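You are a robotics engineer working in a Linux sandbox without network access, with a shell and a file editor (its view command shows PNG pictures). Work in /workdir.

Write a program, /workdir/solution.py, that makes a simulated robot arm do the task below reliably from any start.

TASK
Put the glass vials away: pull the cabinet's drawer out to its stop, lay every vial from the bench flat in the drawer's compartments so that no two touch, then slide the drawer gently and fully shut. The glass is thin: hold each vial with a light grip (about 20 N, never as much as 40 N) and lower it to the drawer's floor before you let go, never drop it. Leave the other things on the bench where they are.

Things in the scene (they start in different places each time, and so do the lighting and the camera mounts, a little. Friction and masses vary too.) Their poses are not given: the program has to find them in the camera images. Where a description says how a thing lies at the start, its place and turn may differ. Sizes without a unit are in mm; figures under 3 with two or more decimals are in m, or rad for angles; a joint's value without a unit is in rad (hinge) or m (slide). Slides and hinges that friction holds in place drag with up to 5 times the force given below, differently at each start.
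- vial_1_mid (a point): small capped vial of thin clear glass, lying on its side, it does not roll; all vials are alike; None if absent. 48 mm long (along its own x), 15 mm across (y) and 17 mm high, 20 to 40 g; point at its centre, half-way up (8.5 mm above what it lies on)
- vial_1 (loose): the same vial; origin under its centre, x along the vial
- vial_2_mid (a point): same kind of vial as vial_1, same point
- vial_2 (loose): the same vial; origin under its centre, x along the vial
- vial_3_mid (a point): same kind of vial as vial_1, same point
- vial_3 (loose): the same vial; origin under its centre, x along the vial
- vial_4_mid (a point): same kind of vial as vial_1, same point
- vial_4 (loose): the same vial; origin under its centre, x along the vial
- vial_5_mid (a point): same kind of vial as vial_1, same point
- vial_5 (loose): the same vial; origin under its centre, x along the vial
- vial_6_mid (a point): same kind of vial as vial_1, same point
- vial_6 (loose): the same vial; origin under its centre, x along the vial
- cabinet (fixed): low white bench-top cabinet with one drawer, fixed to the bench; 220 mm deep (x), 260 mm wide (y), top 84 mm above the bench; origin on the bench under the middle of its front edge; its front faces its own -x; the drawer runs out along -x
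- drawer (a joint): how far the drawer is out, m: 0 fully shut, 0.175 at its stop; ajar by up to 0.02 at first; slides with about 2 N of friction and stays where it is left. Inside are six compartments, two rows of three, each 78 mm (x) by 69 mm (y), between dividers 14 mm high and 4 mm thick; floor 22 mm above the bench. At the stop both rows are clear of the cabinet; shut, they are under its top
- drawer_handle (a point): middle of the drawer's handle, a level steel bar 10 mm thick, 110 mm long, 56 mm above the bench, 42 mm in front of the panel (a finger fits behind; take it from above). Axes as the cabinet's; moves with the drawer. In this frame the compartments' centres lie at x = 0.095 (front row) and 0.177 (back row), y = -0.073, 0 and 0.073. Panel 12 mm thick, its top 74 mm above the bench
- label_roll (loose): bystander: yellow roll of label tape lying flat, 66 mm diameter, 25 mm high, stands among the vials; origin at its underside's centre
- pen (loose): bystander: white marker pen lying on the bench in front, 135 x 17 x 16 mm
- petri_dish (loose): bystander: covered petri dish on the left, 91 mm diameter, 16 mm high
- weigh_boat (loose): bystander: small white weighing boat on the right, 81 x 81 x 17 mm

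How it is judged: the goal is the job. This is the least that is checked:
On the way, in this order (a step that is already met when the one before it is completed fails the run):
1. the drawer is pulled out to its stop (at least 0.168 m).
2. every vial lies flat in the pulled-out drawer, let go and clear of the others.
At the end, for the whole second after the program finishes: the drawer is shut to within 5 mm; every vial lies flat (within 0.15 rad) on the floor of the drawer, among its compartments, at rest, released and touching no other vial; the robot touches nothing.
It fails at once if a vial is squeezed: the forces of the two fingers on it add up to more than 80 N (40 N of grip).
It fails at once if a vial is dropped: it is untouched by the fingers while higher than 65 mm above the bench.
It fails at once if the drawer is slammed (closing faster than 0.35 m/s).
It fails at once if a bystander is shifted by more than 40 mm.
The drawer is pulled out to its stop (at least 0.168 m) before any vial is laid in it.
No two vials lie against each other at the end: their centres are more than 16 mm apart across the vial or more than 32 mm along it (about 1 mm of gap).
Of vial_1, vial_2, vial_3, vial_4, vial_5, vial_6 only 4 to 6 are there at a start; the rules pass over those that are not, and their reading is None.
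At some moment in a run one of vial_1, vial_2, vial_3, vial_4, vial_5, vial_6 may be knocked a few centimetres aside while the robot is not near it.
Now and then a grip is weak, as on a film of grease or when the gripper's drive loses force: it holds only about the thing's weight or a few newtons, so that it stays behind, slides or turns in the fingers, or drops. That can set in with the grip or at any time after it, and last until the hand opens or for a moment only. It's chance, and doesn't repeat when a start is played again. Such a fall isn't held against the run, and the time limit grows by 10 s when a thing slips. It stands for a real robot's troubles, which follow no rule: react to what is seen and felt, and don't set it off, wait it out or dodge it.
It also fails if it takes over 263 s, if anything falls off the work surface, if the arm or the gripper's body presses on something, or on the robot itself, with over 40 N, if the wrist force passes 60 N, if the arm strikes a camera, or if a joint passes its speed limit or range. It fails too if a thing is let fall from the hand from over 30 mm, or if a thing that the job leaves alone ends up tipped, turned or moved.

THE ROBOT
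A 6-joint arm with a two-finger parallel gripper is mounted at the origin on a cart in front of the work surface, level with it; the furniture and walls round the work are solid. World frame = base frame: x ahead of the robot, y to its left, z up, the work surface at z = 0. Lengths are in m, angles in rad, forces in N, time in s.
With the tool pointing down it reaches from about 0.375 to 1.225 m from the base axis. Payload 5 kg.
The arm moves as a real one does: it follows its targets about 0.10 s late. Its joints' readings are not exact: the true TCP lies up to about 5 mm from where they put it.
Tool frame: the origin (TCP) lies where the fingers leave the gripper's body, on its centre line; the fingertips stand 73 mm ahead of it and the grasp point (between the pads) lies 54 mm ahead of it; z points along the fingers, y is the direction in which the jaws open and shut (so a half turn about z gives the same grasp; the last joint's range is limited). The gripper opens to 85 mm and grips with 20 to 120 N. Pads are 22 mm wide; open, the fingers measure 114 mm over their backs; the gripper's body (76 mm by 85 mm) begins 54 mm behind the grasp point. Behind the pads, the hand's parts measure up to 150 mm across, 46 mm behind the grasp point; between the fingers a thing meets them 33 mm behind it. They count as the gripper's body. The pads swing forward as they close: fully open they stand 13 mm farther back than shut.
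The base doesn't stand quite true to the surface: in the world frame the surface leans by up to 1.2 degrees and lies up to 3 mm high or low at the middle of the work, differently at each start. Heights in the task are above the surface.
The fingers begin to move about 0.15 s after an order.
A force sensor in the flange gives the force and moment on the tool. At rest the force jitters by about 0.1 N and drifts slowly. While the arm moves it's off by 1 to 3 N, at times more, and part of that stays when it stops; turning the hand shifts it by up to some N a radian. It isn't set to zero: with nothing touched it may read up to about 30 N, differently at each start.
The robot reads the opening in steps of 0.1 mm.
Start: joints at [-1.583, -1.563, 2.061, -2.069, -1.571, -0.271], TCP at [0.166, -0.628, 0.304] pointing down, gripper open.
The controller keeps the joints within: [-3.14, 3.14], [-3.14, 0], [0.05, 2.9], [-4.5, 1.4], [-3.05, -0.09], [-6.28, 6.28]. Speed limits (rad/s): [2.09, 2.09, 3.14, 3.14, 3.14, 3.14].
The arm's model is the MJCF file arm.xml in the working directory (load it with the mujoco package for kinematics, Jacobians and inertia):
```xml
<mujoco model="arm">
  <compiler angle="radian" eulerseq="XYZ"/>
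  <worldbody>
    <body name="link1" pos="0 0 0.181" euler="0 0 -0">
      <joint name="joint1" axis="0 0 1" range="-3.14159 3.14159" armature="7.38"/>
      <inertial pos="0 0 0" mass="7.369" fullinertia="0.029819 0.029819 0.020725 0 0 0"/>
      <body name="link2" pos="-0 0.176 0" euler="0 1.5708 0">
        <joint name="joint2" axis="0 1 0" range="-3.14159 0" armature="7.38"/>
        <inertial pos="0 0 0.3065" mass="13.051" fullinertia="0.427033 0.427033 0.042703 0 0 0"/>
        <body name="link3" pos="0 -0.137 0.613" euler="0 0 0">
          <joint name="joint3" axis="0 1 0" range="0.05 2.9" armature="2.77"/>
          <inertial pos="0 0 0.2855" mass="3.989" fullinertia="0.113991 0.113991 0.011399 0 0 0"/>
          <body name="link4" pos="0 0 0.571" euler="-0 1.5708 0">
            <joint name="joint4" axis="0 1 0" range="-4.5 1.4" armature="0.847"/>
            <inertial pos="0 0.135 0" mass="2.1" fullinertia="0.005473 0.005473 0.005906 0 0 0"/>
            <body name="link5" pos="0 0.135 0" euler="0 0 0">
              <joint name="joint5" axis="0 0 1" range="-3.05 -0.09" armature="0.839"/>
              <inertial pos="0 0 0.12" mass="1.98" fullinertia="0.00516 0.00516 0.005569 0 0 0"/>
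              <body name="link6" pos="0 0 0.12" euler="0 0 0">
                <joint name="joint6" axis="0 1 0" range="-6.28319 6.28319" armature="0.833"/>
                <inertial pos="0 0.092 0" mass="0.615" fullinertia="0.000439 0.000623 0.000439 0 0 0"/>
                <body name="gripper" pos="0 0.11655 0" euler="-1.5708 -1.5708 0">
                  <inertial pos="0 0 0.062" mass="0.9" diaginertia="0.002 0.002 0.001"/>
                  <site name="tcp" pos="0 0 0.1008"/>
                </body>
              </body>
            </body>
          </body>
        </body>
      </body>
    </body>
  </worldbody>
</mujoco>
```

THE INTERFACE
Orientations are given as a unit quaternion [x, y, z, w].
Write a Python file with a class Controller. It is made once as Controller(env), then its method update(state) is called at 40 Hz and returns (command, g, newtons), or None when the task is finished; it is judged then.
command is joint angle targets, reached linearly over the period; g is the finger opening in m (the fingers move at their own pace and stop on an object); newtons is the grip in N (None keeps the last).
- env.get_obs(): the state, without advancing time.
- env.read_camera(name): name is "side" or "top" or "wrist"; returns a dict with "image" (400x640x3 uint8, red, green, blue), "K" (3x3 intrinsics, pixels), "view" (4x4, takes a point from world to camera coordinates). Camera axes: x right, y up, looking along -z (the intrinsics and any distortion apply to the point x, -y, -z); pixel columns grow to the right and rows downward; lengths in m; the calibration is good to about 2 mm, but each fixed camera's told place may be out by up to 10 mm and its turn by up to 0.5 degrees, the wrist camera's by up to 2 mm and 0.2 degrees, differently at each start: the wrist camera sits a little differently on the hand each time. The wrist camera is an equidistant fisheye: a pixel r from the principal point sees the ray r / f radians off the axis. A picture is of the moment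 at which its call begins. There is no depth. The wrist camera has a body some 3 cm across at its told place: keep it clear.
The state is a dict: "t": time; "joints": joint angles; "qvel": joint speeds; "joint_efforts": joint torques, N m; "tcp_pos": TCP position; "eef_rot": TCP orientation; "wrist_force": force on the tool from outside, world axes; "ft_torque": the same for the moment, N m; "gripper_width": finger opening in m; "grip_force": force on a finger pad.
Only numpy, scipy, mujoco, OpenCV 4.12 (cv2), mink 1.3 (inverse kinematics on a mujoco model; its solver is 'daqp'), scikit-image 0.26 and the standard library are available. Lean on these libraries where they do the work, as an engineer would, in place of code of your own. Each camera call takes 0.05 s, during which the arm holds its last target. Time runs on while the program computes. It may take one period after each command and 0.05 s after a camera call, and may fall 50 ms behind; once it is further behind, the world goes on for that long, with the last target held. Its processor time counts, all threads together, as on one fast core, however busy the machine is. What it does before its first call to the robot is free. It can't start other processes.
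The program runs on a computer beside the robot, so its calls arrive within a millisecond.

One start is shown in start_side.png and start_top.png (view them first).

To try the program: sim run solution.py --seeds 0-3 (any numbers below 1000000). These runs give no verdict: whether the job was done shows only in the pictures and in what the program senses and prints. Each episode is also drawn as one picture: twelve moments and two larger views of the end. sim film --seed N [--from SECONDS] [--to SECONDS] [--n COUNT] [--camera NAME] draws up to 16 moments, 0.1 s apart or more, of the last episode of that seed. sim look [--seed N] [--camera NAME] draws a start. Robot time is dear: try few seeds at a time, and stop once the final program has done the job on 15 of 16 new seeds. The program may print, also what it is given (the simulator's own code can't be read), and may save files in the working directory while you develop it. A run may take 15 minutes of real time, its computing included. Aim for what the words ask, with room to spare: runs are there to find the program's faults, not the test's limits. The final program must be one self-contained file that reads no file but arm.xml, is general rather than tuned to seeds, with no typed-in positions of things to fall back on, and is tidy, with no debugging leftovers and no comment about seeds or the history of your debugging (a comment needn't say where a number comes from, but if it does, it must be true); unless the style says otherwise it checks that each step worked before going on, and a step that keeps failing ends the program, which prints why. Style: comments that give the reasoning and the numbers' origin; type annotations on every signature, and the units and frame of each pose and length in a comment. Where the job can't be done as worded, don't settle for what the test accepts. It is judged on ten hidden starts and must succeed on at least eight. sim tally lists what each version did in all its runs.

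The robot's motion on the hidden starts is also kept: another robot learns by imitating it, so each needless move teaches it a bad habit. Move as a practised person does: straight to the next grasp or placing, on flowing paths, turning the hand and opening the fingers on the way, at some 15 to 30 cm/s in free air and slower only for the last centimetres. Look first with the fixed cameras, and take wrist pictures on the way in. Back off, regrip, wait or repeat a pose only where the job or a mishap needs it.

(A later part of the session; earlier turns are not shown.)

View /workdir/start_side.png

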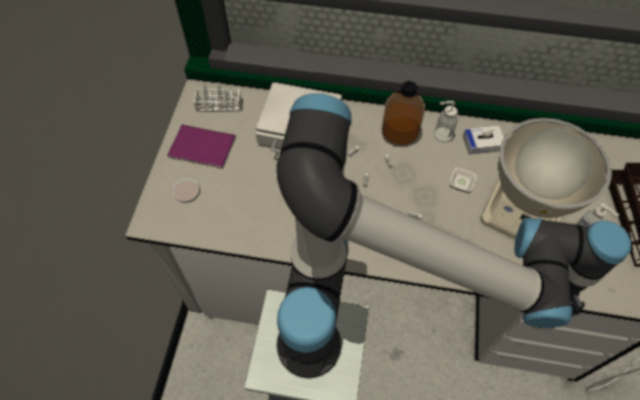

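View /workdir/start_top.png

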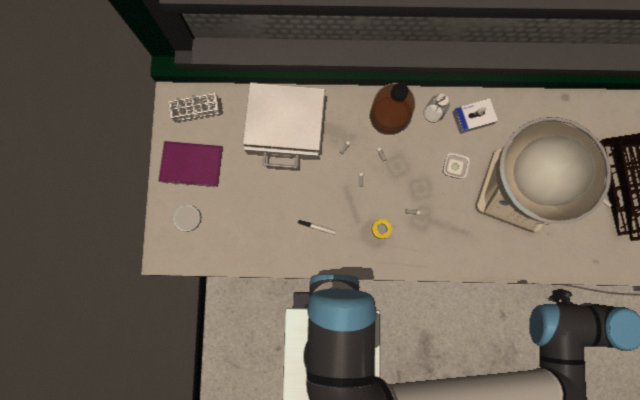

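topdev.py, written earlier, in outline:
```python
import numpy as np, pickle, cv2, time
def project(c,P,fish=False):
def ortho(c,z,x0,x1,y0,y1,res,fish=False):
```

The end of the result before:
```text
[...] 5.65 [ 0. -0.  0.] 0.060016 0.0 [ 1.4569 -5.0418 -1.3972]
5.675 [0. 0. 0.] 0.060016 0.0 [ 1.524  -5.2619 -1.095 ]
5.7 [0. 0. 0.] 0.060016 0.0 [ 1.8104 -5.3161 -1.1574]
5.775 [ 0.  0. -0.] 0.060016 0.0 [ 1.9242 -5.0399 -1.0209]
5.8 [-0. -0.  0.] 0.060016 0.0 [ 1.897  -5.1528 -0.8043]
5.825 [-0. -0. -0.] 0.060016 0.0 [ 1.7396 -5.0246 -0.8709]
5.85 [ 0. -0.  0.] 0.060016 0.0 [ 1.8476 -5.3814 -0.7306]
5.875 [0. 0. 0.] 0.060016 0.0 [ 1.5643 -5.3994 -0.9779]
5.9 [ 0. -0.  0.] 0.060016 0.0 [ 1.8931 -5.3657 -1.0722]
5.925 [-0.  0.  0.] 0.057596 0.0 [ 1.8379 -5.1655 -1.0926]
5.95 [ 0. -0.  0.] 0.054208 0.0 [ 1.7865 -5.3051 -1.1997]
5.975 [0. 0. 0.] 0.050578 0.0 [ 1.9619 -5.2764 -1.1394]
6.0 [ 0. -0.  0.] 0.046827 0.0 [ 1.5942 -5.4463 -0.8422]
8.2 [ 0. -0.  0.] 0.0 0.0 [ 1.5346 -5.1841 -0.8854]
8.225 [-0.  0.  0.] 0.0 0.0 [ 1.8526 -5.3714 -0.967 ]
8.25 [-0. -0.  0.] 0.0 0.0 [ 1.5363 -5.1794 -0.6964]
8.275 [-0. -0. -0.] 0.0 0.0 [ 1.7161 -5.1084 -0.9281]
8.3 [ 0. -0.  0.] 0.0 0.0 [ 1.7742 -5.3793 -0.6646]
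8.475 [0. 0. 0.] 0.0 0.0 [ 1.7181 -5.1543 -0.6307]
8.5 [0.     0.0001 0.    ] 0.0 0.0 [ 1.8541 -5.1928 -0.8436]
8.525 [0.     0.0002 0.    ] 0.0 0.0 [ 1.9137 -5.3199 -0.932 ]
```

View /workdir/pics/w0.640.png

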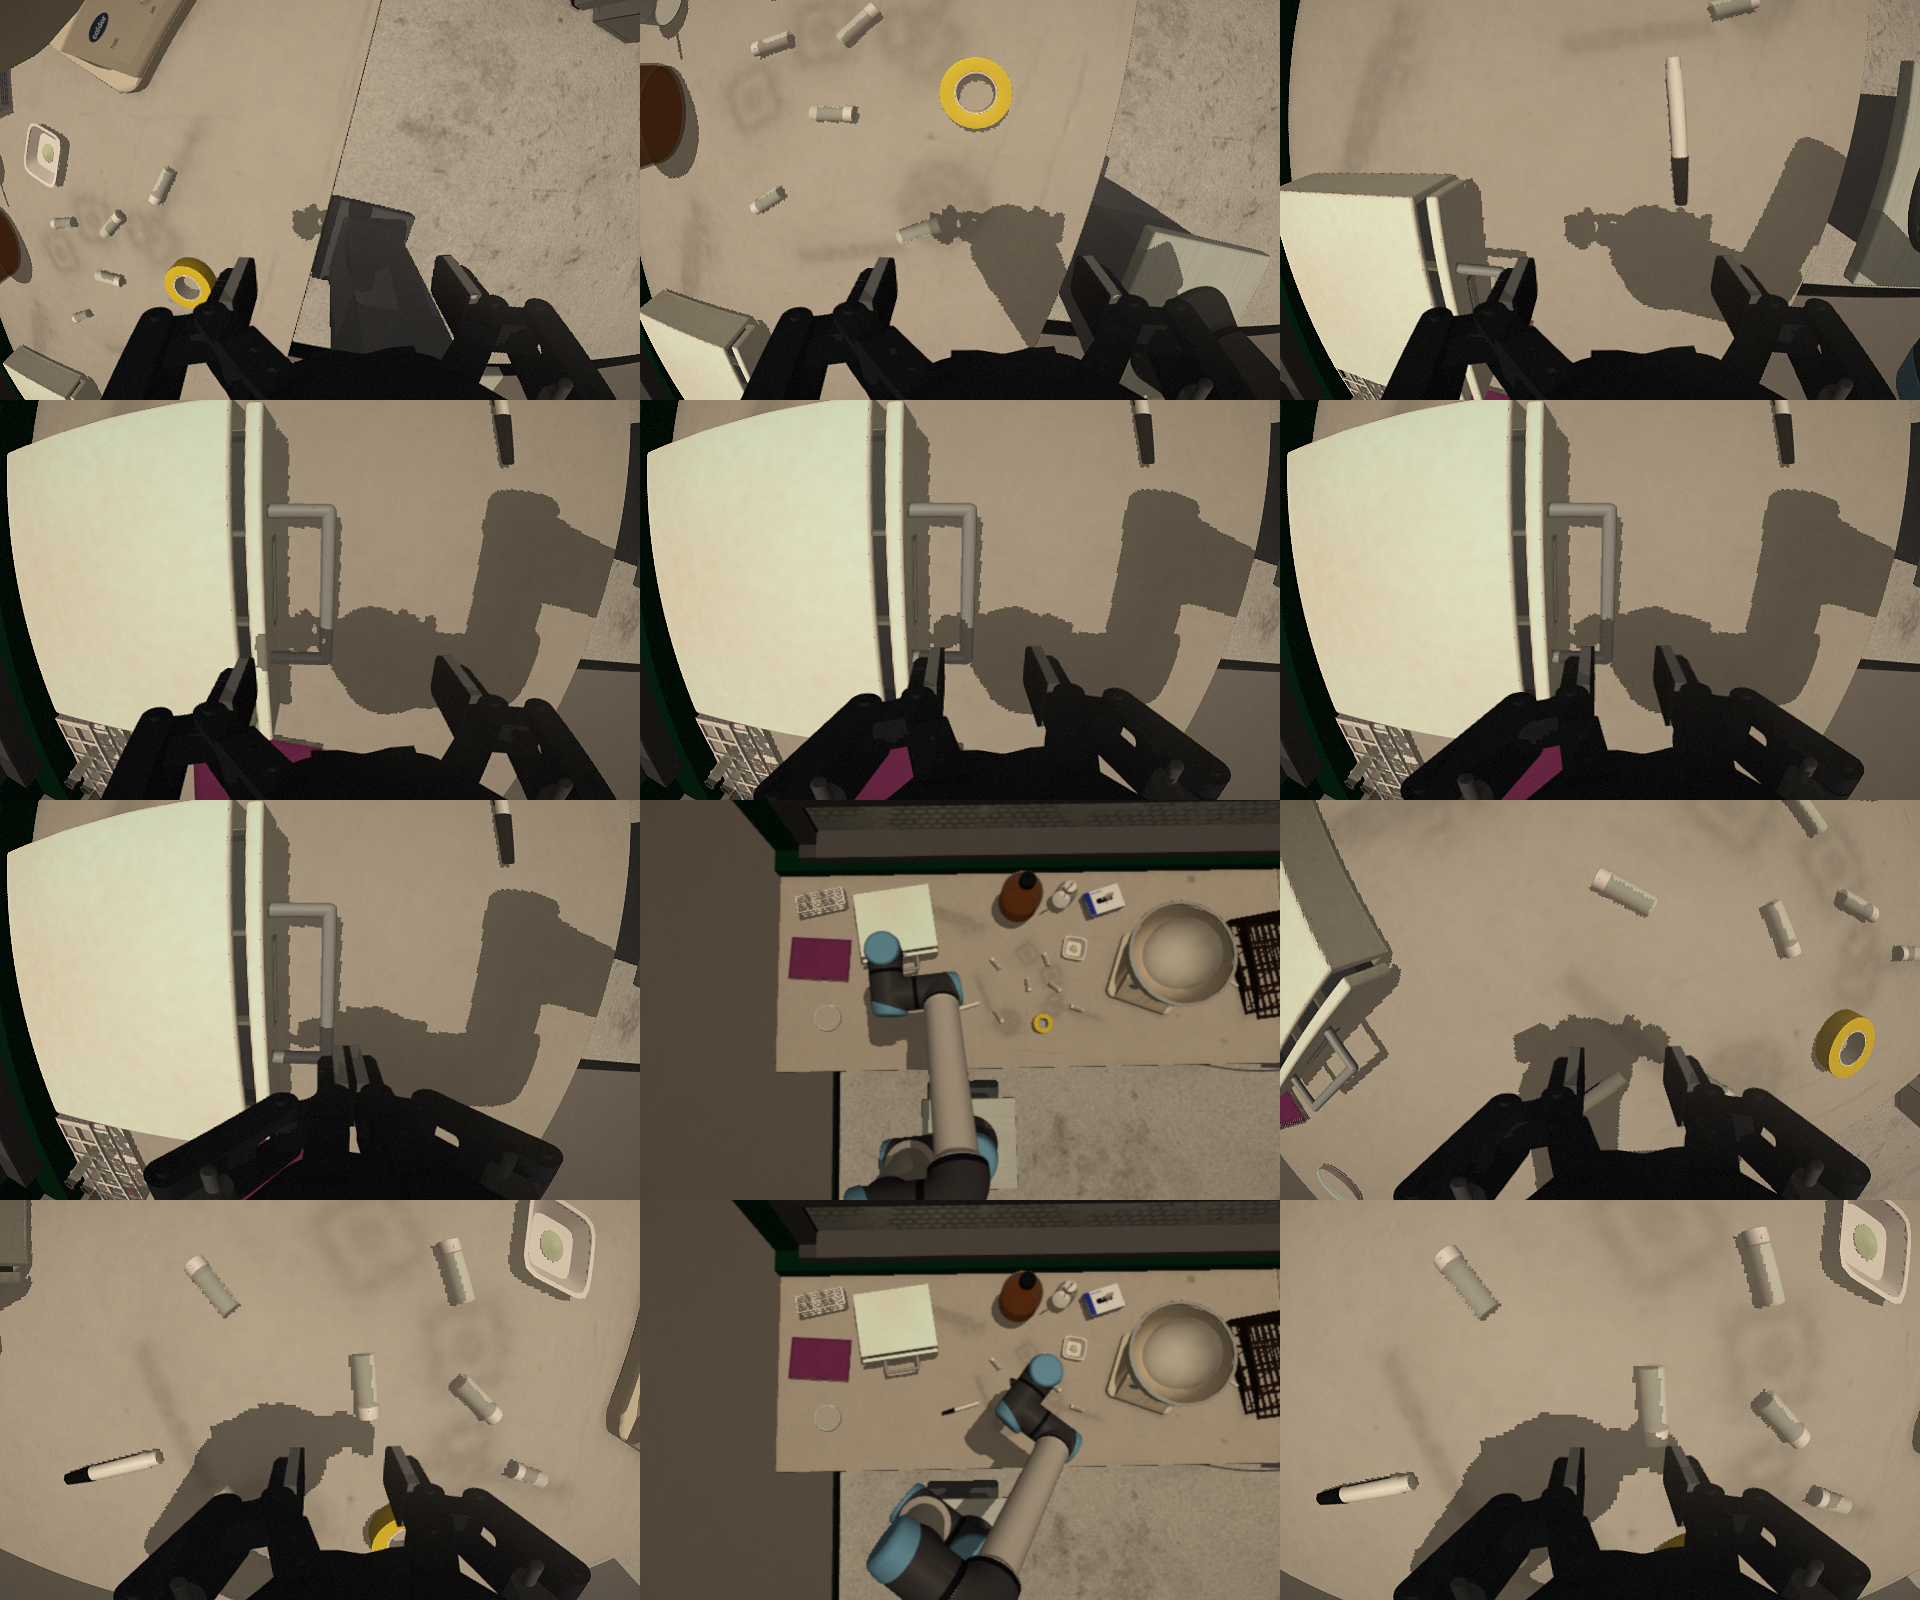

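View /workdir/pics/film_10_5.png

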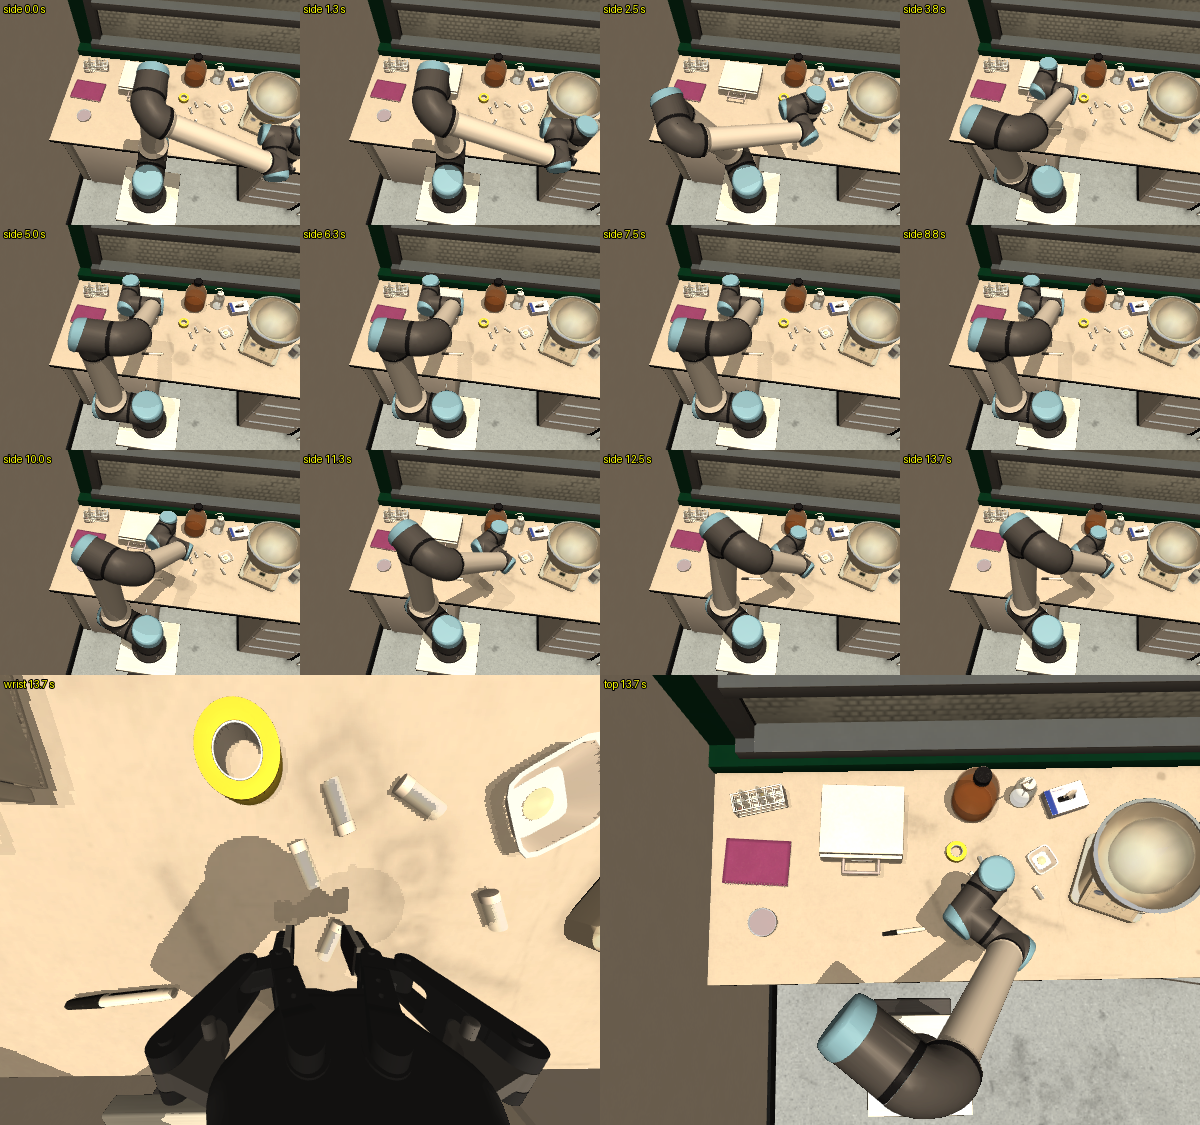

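```bash
cd /workdir; cat > v2.py <<'E'
import numpy as np,pickle,cv2,sys
from topdev import *
rows=[]
for nm in ('0.640','0.646'):
    log,pics=pickle.load(open(f'data/p1_{nm}.pkl','rb'))
    rows.append(np.hstack([ortho(pics[i],.0085,.42,.72,-.38,-.08,.0005,True)[::-1,::-1][:600,:600] for i in (6,24,28)]))
cv2.imwrite('pics/a.png',np.vstack(rows)[...,::-1])
cv2.imwrite('pics/b.png',np.hstack([cv2.resize(pickle.load(open(f'data/p1_{nm}.pkl','rb'))[1][13]['image'][:,120:420],None,fx=3,fy=3,interpolation=cv2.INTER_CUBIC) for nm in ('0.640','0.646')])[...,::-1])
E
python v2.py
```

View /workdir/pics/a.png

View /workdir/pics/b.png

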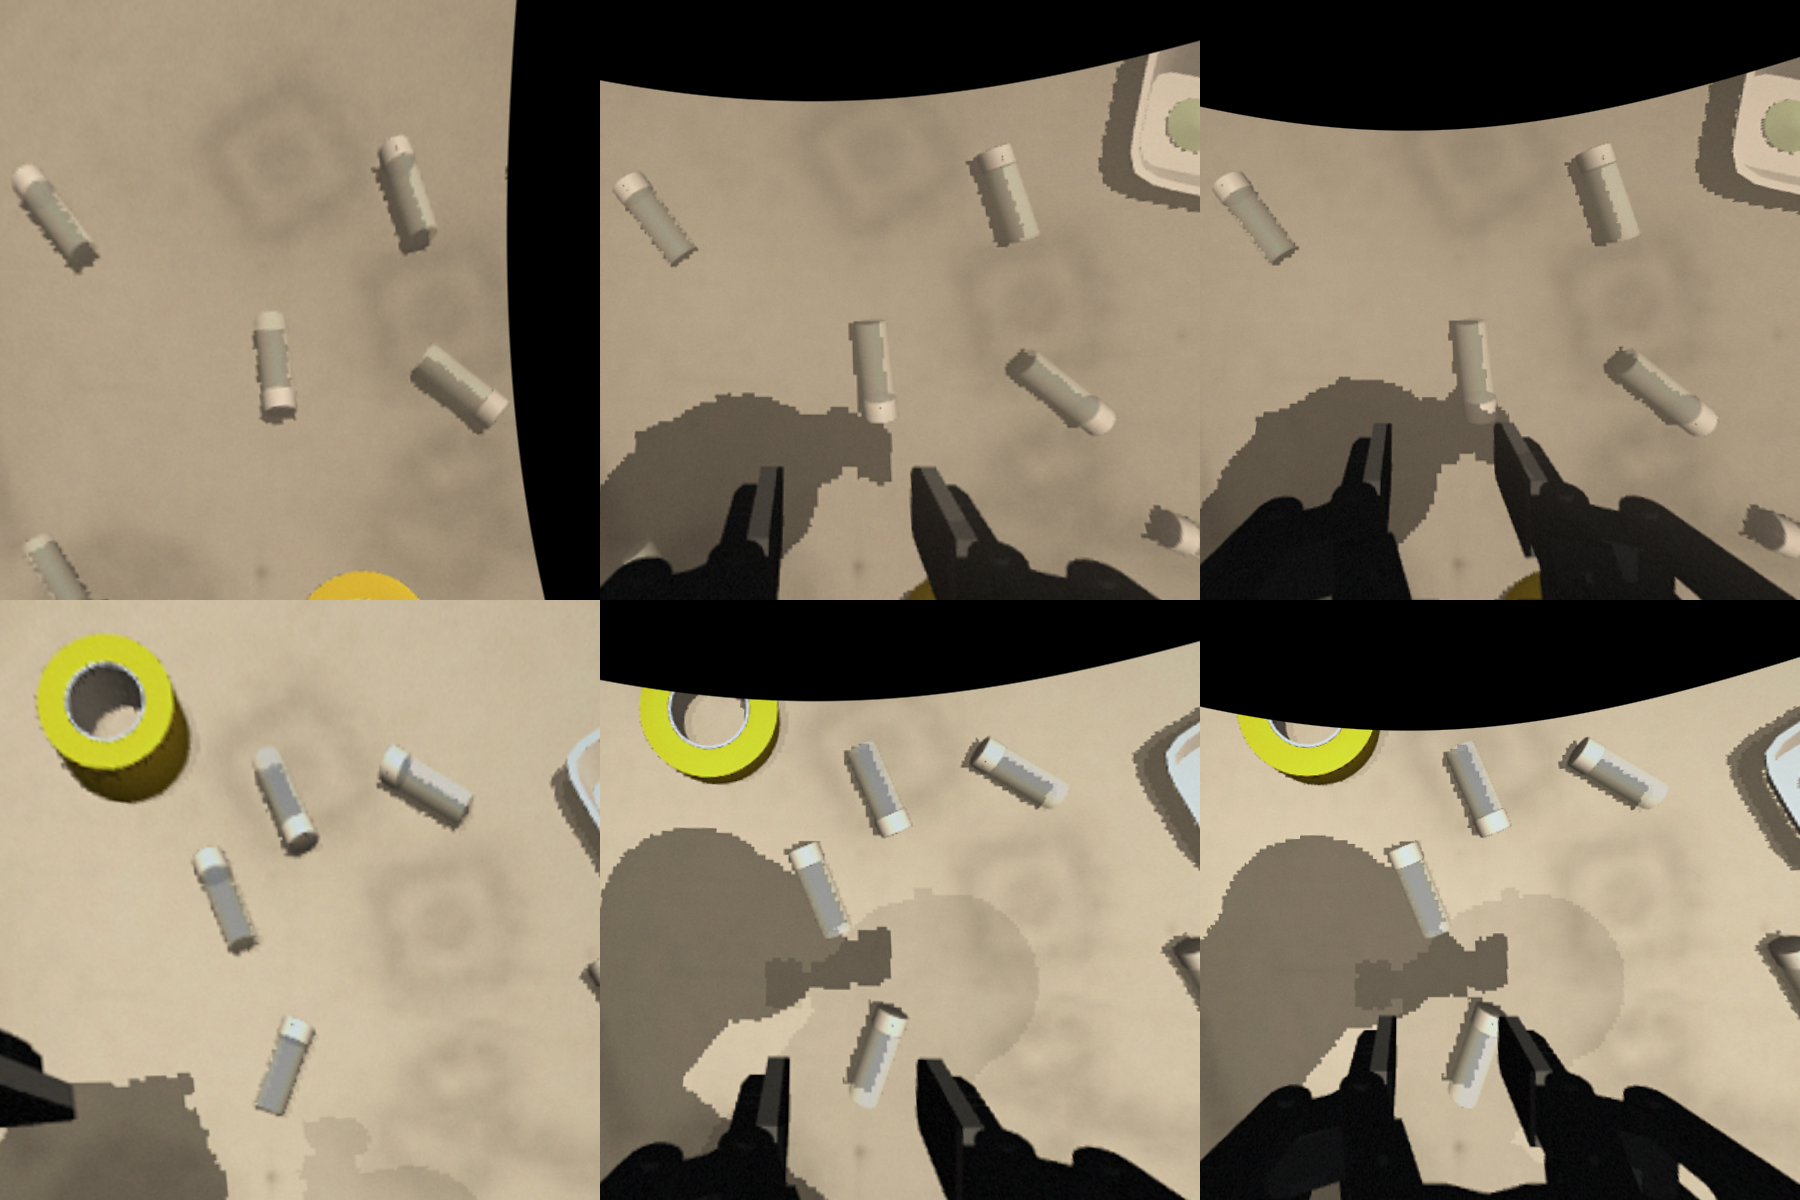

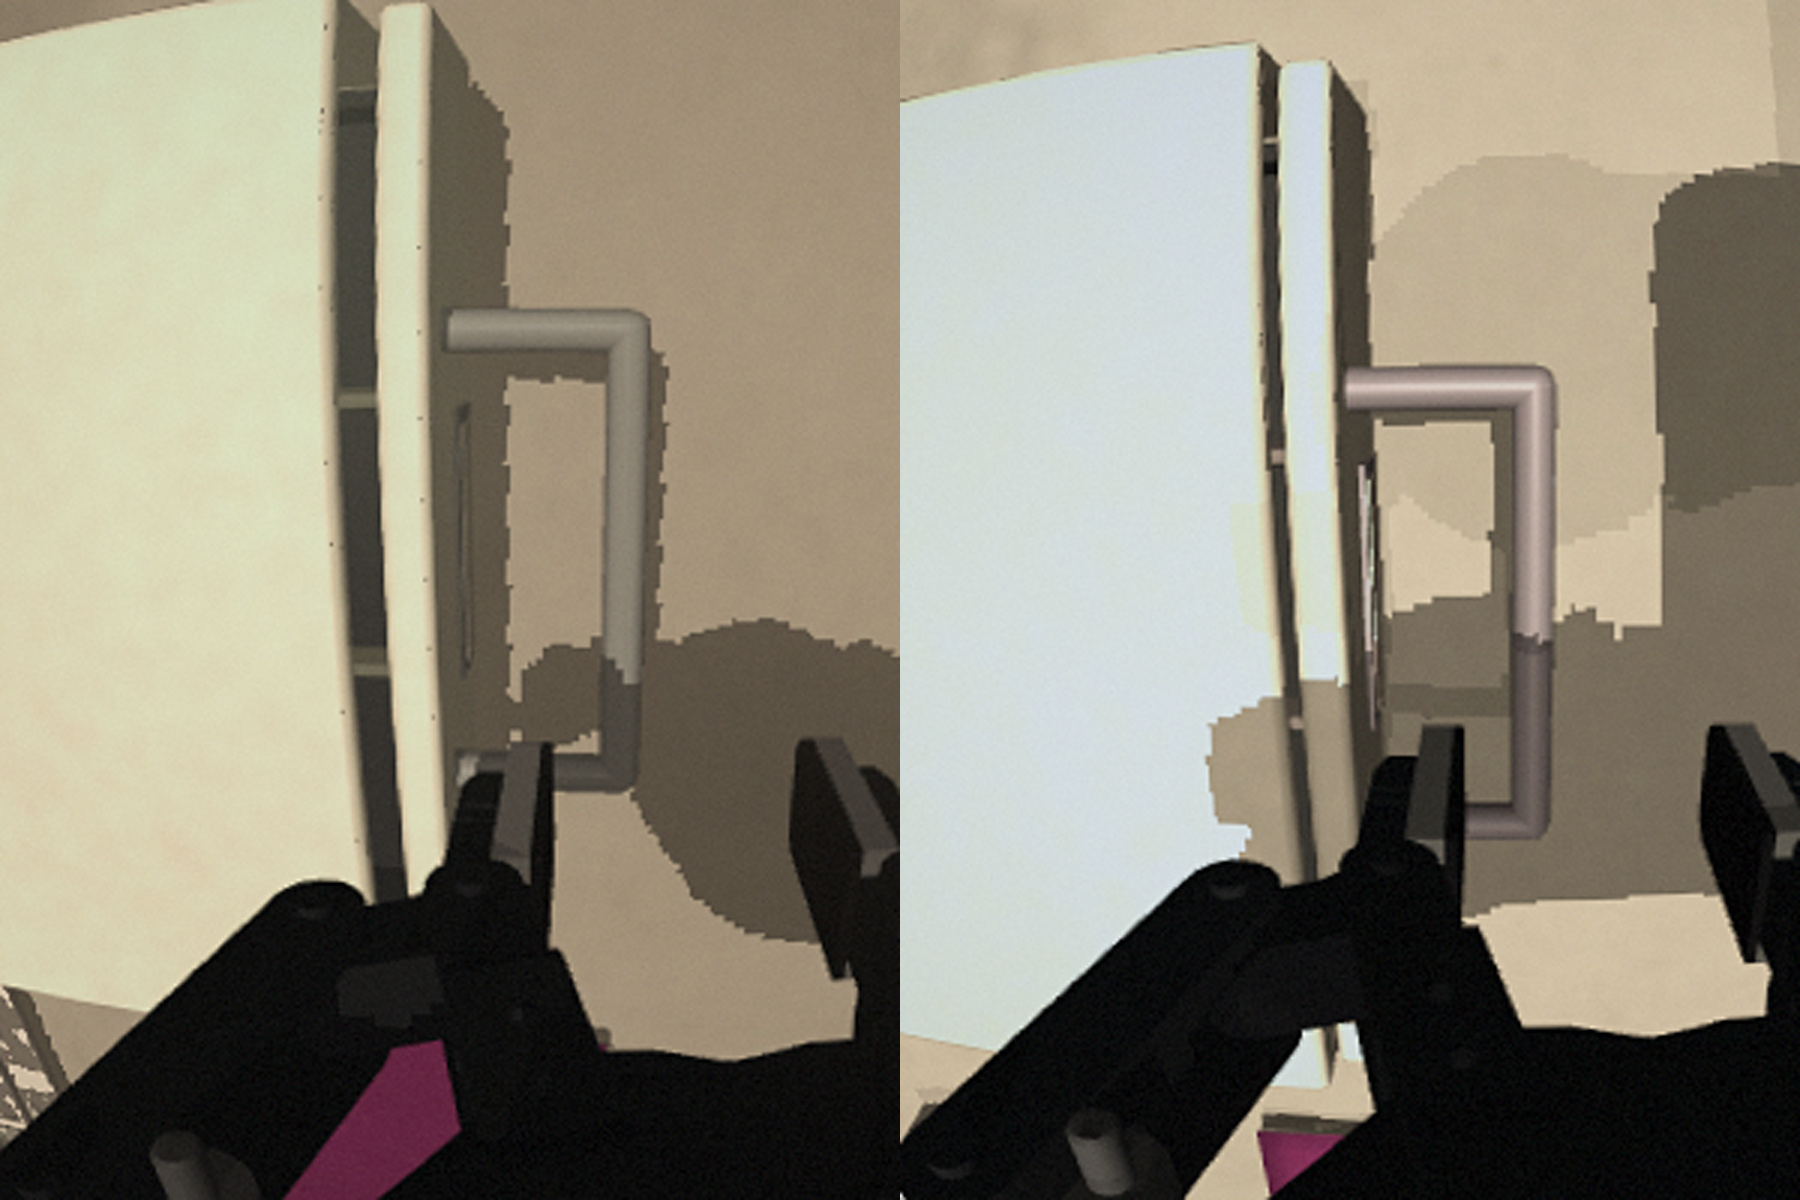

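```bash
cd /workdir; cat > v3.py <<'E'
import numpy as np,pickle,cv2,sys
from topdev import *
rows=[]
def ch(im):
    f=np.log(cv2.GaussianBlur(im.astype('f4'),(0,0),1.2)+3)
    out=[]
    for a in (f[...,2]-f[...,0],f[...,1]-f[...,0]):
        out.append(np.clip(128+(a-np.median(a))*(700 if not out else 1400),0,255).astype('u1'))
    return out
for nm in ('0.640','0.646'):
    log,pics=pickle.load(open(f'data/p1_{nm}.pkl','rb'))
    o=[ch(ortho(pics[i],.0085,.42,.72,-.38,-.08,.0007,True)[::-1,::-1]) for i in (24,28)]
    rows.append(np.hstack(o[0]+o[1]))
r=[]
for k in (0,2,3,5):
    d=pickle.load(open(f'data/s{k}.pkl','rb'))
    r.append(ch(ortho(d['top'],.0085,.32,.72,-.42,-.02,.0007*4/3)[::-1,::-1])[0])
rows.append(np.hstack(r))
cv2.imwrite('pics/a.png',np.vstack(rows))
E
python v3.py
```

View /workdir/pics/a.png

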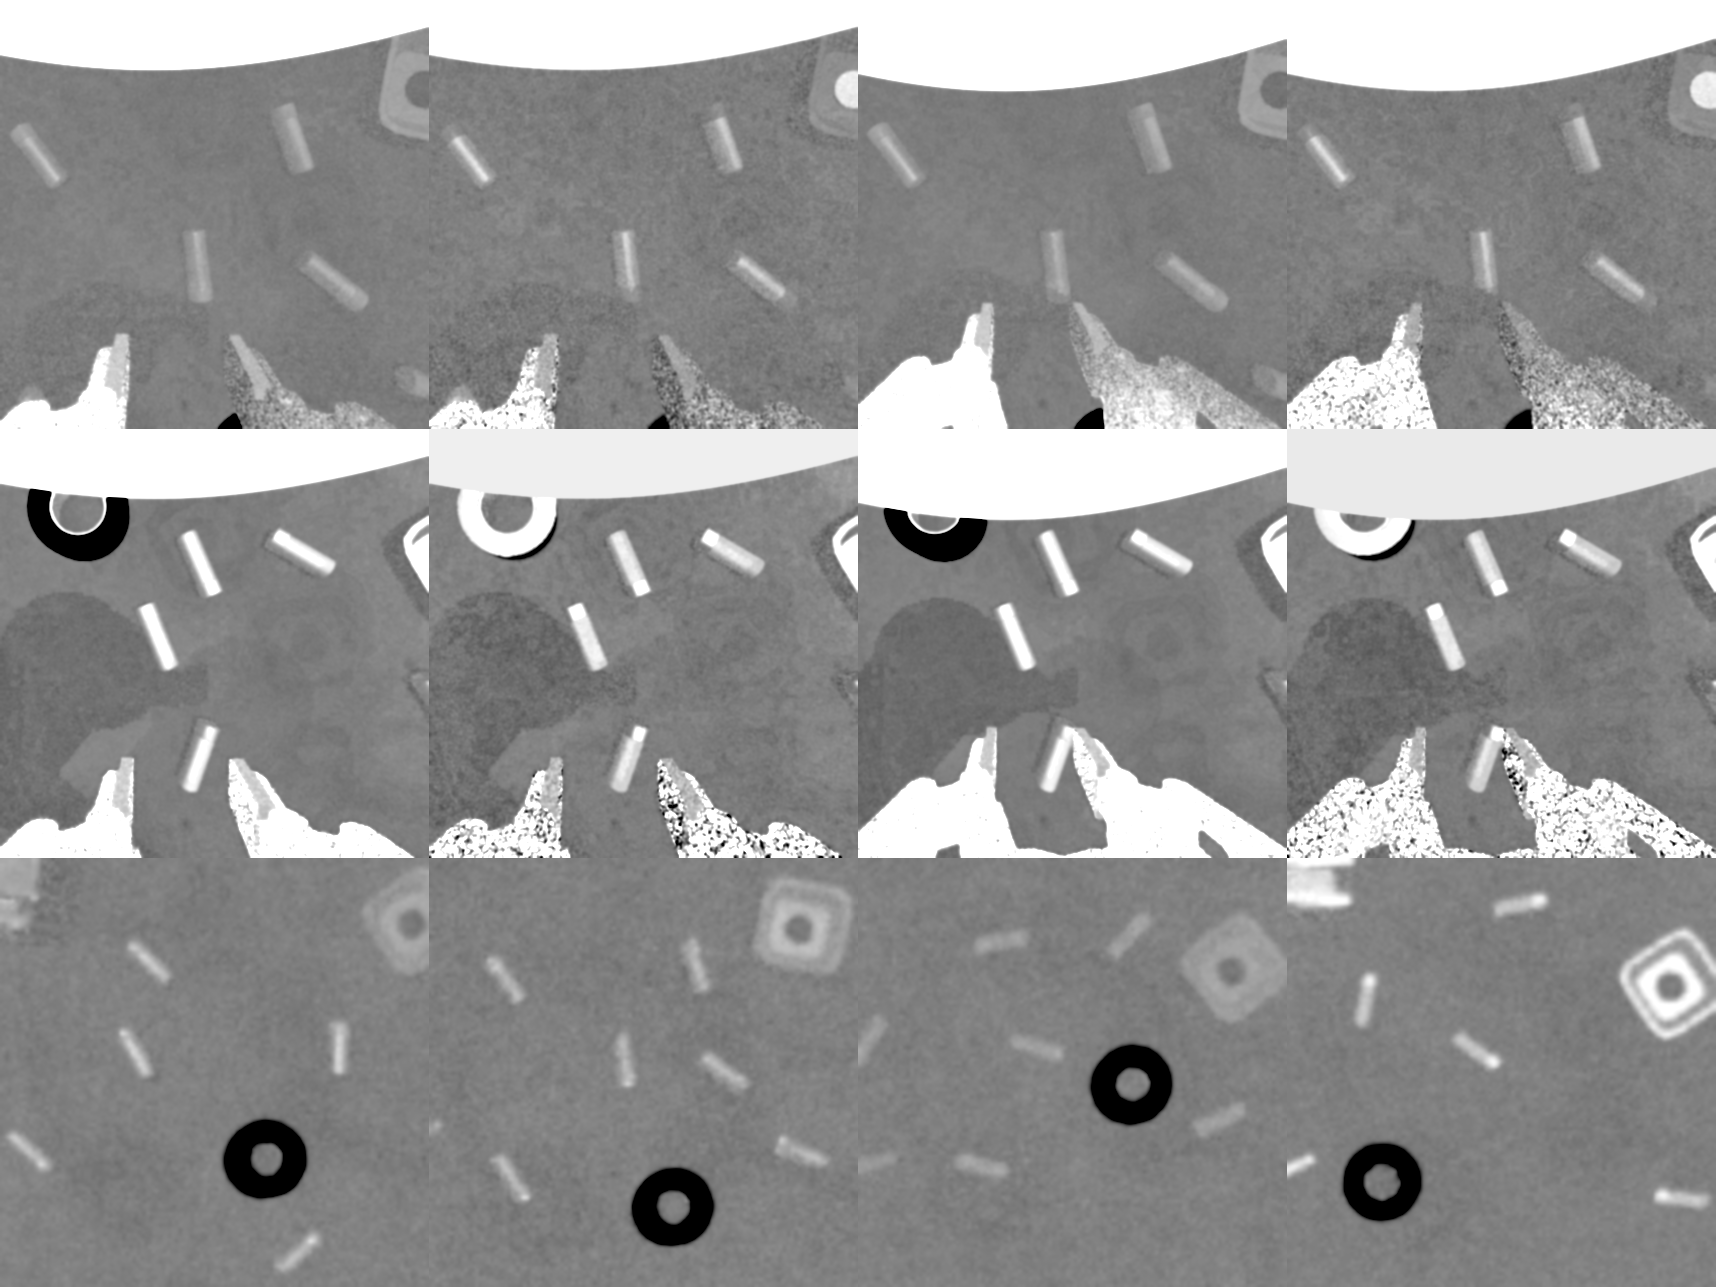

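```bash
cd /workdir; cat > perc.py <<'E'
from __future__ import annotations
from dataclasses import dataclass, field
import cv2, numpy as np
from scipy.optimize import least_squares
from scipy.ndimage import maximum_filter1d
cv2.setNumThreads(1)
VIAL_LENGTH,VIAL_WIDTH,VIAL_MID=.048,.015,.0085
def unit(a): return np.array([np.cos(a),np.sin(a)])
class Shot:
    def __init__(self,raw,fisheye):
        self.image,self.K,self.view=raw["image"],np.asarray(raw["K"]),np.asarray(raw["view"])
        self.fisheye=fisheye
        self.eye=-self.view[:3,:3].T@self.view[:3,3]
        rgb=self.image.astype(np.float32)
        self.shade=np.log(rgb[...,2]+20)
        soft=cv2.GaussianBlur(rgb,(0,0),.7)
        self.tint=np.log((soft[...,2]+3)/(soft[...,0]+3))
        bad=(soft[...,0]<30).astype(np.uint8)
        self.blind=cv2.dilate(bad,np.ones((5,5),np.uint8))
    def project(self,P):
        Q=(P@self.view[:3,:3].T+self.view[:3,3])*[1,-1,-1]
        if self.fisheye:
            r=np.maximum(np.hypot(Q[...,0],Q[...,1]),1e-9); s=np.arctan2(r,Q[...,2])/r
        else: s=1/Q[...,2]
        return Q[...,:2]*s[...,None]*self.K[0,0]+self.K[:2,2]
    def sample(self,layer,uv,outside=0):
        return cv2.remap(layer,uv.astype(np.float32),None,cv2.INTER_LINEAR,borderMode=cv2.BORDER_CONSTANT,borderValue=outside)

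def cab_pts(p,L,moves):
    x,y,z,yaw,sx,sy,q=p
    u=L[...,0]-q*moves; v=L[...,1]; h=L[...,2]
    dx=u*np.cos(yaw)-v*np.sin(yaw); dy=u*np.sin(yaw)+v*np.cos(yaw)
    return np.stack([x+dx-sx*h,y+dy-sy*h,z+h+sx*dx+sy*dy],-1)
def outline():
    rows=[]
    def edge(a,b,n,mv,k):
        for p in np.linspace(a,b,k): rows.append([*p,*n,0,mv])
    T=.084
    edge([0,-.12,T],[0,.12,T],[1,0],0,24);edge([.22,-.12,T],[.22,.12,T],[-1,0],0,24)
    edge([.01,-.13,T],[.21,-.13,T],[0,1],0,24);edge([.01,.13,T],[.21,.13,T],[0,-1],0,24)
    edge([-.012,-.12,.074],[-.012,.12,.074],[1,0],1,24);edge([0,-.12,.074],[0,.12,.074],[-1,0],1,24)
    r=np.array(rows);return r[:,:3],r[:,3:6],r[:,6]
L,N,MV=outline()
def strengths(shot,p,offs):
    P=cab_pts(p,L[:,None]+offs[None,:,None]*N[:,None],MV[:,None])
    uv=shot.project(P)
    prof=shot.sample(shot.shade,uv)
    g=np.gradient(cv2.GaussianBlur(prof,(7,1),1.2),axis=1)
    bad=shot.sample(shot.blind,uv,1)>0
    g[cv2.dilate(bad.astype('u1'),np.ones((1,7),'u1'))>0]=0
    return g,uv
E
cat > t1.py <<'E'
import pickle,time
from perc import *
import topdev
np.set_printoptions(precision=4,suppress=True,linewidth=200)
def coarse(shot,p,reach):
    offs=np.arange(-reach,reach+1e-9,.001)
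    g,_=strengths(shot,p,offs)
    g=maximum_filter1d(np.clip(g,0,.08),3,axis=1)
    sx=g[N[:,0]>0].sum(0)+g[N[:,0]<0].sum(0)[::-1]
    sy=g[N[:,1]>0].sum(0)+g[N[:,1]<0].sum(0)[::-1]
    p=p.copy();p[:2]+=offs[sx.argmax()]*unit(p[3])+offs[sy.argmax()]*unit(p[3]+np.pi/2);return p
def measure(shot,p,reach):
    offs=np.arange(-reach,reach+1e-9,.0005)
    g,uv=strengths(shot,p,offs)
    k=g.argmax(1);i=np.arange(len(k));ok=(g[i,k]>.02)&(k>0)&(k<len(offs)-1)
    T=np.cross(N,[0,0,1.])
    t=shot.project(cab_pts(p,L+.002*T,MV))-shot.project(cab_pts(p,L,MV));t/=np.linalg.norm(t,axis=1)[:,None]
    return shot,ok,uv[i,k],t[:,::-1]*[1,-1]
def fit(views,p,p0):
    sig=np.array([.02,.02,.008,.03,.012,.012,.01])
    def res(p):
        P=cab_pts(p,L,MV)
        return np.concatenate([((s.project(P)-uv)*n).sum(1)[ok] for s,ok,uv,n in views]+[(p-p0)/sig])
    r=least_squares(res,p,loss='soft_l1',f_scale=.7,x_scale=sig,max_nfev=8)
    return r.x,r
for nm in ('0.640','0.646'):
    log,pics=pickle.load(open(f'data/p1_{nm}.pkl','rb'))
    _,x,y,yaw=topdev.cab(pics[0]);top=Shot(pics[0],False)
    p=np.array([x,y,0,yaw,0,0,0.])
    offs=np.arange(-.026,.0041,.001);g,_=strengths(top,p,offs)
    p[6]=-offs[g[(MV>0)&(N[:,0]>0)].sum(0).argmax()];print('top',p)
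    p0=p.copy();views=[]
    for i in (7,8,9,10,11,13,19,20,21):
        t=time.time();s=Shot(pics[i],True)
        if i==8: p=coarse(s,p,.025);print('coarse',p)
        if i<8: continue
        for reach in (.006,.004):
            m=measure(s,p,reach);p,r=fit(views+[m],p,p0)
        views.append(m)
        print(i,m[1].reshape(6,-1).sum(1),p,np.median(abs(r.fun)).round(2),round(time.time()-t,3))
    ims=[]
    for s,ok,uv,n in [views[j] for j in (0,1,2,4)]:
        im=cv2.resize(s.image,None,fx=1.5,fy=1.5)
        H=np.array([[-.054,y,.056] for y in np.linspace(-.055,.055,12)])
        for u in np.vstack([s.project(cab_pts(p,L,MV)),s.project(cab_pts(p,H,1))]): cv2.circle(im,tuple(np.round((u+.5)*1.5-.5).astype(int).tolist()),1,(255,0,0),-1)
        ims.append(im[:,:700])
    cv2.imwrite(f'pics/c{nm}.png',np.vstack([np.hstack(ims[:2]),np.hstack(ims[2:])])[...,::-1])
E
python t1.py
```

View /workdir/pics/c0.640.png

```text
top [0.6396 0.235  0.     0.15   0.     0.     0.006 ]
coarse [0.6472 0.218  0.     0.15   0.     0.     0.006 ]
8 [10  0 21  5 16 14] [ 0.6447  0.218   0.0016  0.1336 -0.0069 -0.0041  0.0055] 0.45 0.055
9 [15  1 19 14 13 14] [ 0.6508  0.222  -0.0068  0.1381  0.0015  0.0059  0.0063] 0.39 0.061
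10 [16  0 20 11 18 16] [ 0.6512  0.2218 -0.0073  0.1361  0.0015  0.0014  0.0064] 0.51 0.048
11 [17  0 20 11 24 19] [ 0.6515  0.2215 -0.0077  0.135   0.0022 -0.0018  0.0064] 0.52 0.047
13 [20  0 20 16 19 20] [ 0.6515  0.2214 -0.0078  0.1349  0.0012 -0.0029  0.0064] 0.55 0.053
19 [19  0 20 15 19 20] [ 0.6513  0.2213 -0.0076  0.1352 -0.0006 -0.0031  0.0064] 0.52 0.067
20 [16  0 20 18 15 16] [ 0.6508  0.2214 -0.0071  0.1345 -0.0041 -0.0042  0.0064] 0.52 0.067
21 [24  0 22 16 24 24] [ 0.6502  0.2213 -0.0064  0.1345 -0.0065 -0.0064  0.0064] 0.55 0.082
top [ 0.6461  0.1653  0.     -0.05    0.      0.      0.002 ]
coarse [ 0.648   0.1622  0.     -0.05    0.      0.      0.002 ]
8 [14  0 24  2 14 12] [ 0.6469  0.164  -0.0034 -0.0479  0.0015  0.0105  0.0011] 0.42 0.036
9 [12  0 22 10 10 11] [ 0.6473  0.1653 -0.0042 -0.0439 -0.0031  0.0198  0.0013] 0.28 0.044
10 [14  0 22  7 20 14] [ 0.648   0.1652 -0.0046 -0.0453  0.0017  0.0179  0.0013] 0.27 0.046
11 [14  0 22  6 22 15] [ 0.6483  0.165  -0.0047 -0.0459  0.0038  0.0161  0.0013] 0.34 0.043
13 [20  0 22 10 17 19] [ 0.6483  0.1648 -0.0045 -0.0456  0.0037  0.0157  0.0013] 0.4 0.047
19 [18  0 22 11 19 19] [ 0.6483  0.1648 -0.0045 -0.0455  0.0034  0.0157  0.0013] 0.42 0.052
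20 [13  0 24 13 14 14] [ 0.6481  0.1648 -0.0043 -0.0456  0.0023  0.0152  0.0013] 0.45 0.047
21 [24  0 24 17 23 24] [ 0.6476  0.1649 -0.0037 -0.0455 -0.0008  0.0145  0.0013] 0.41 0.086
```

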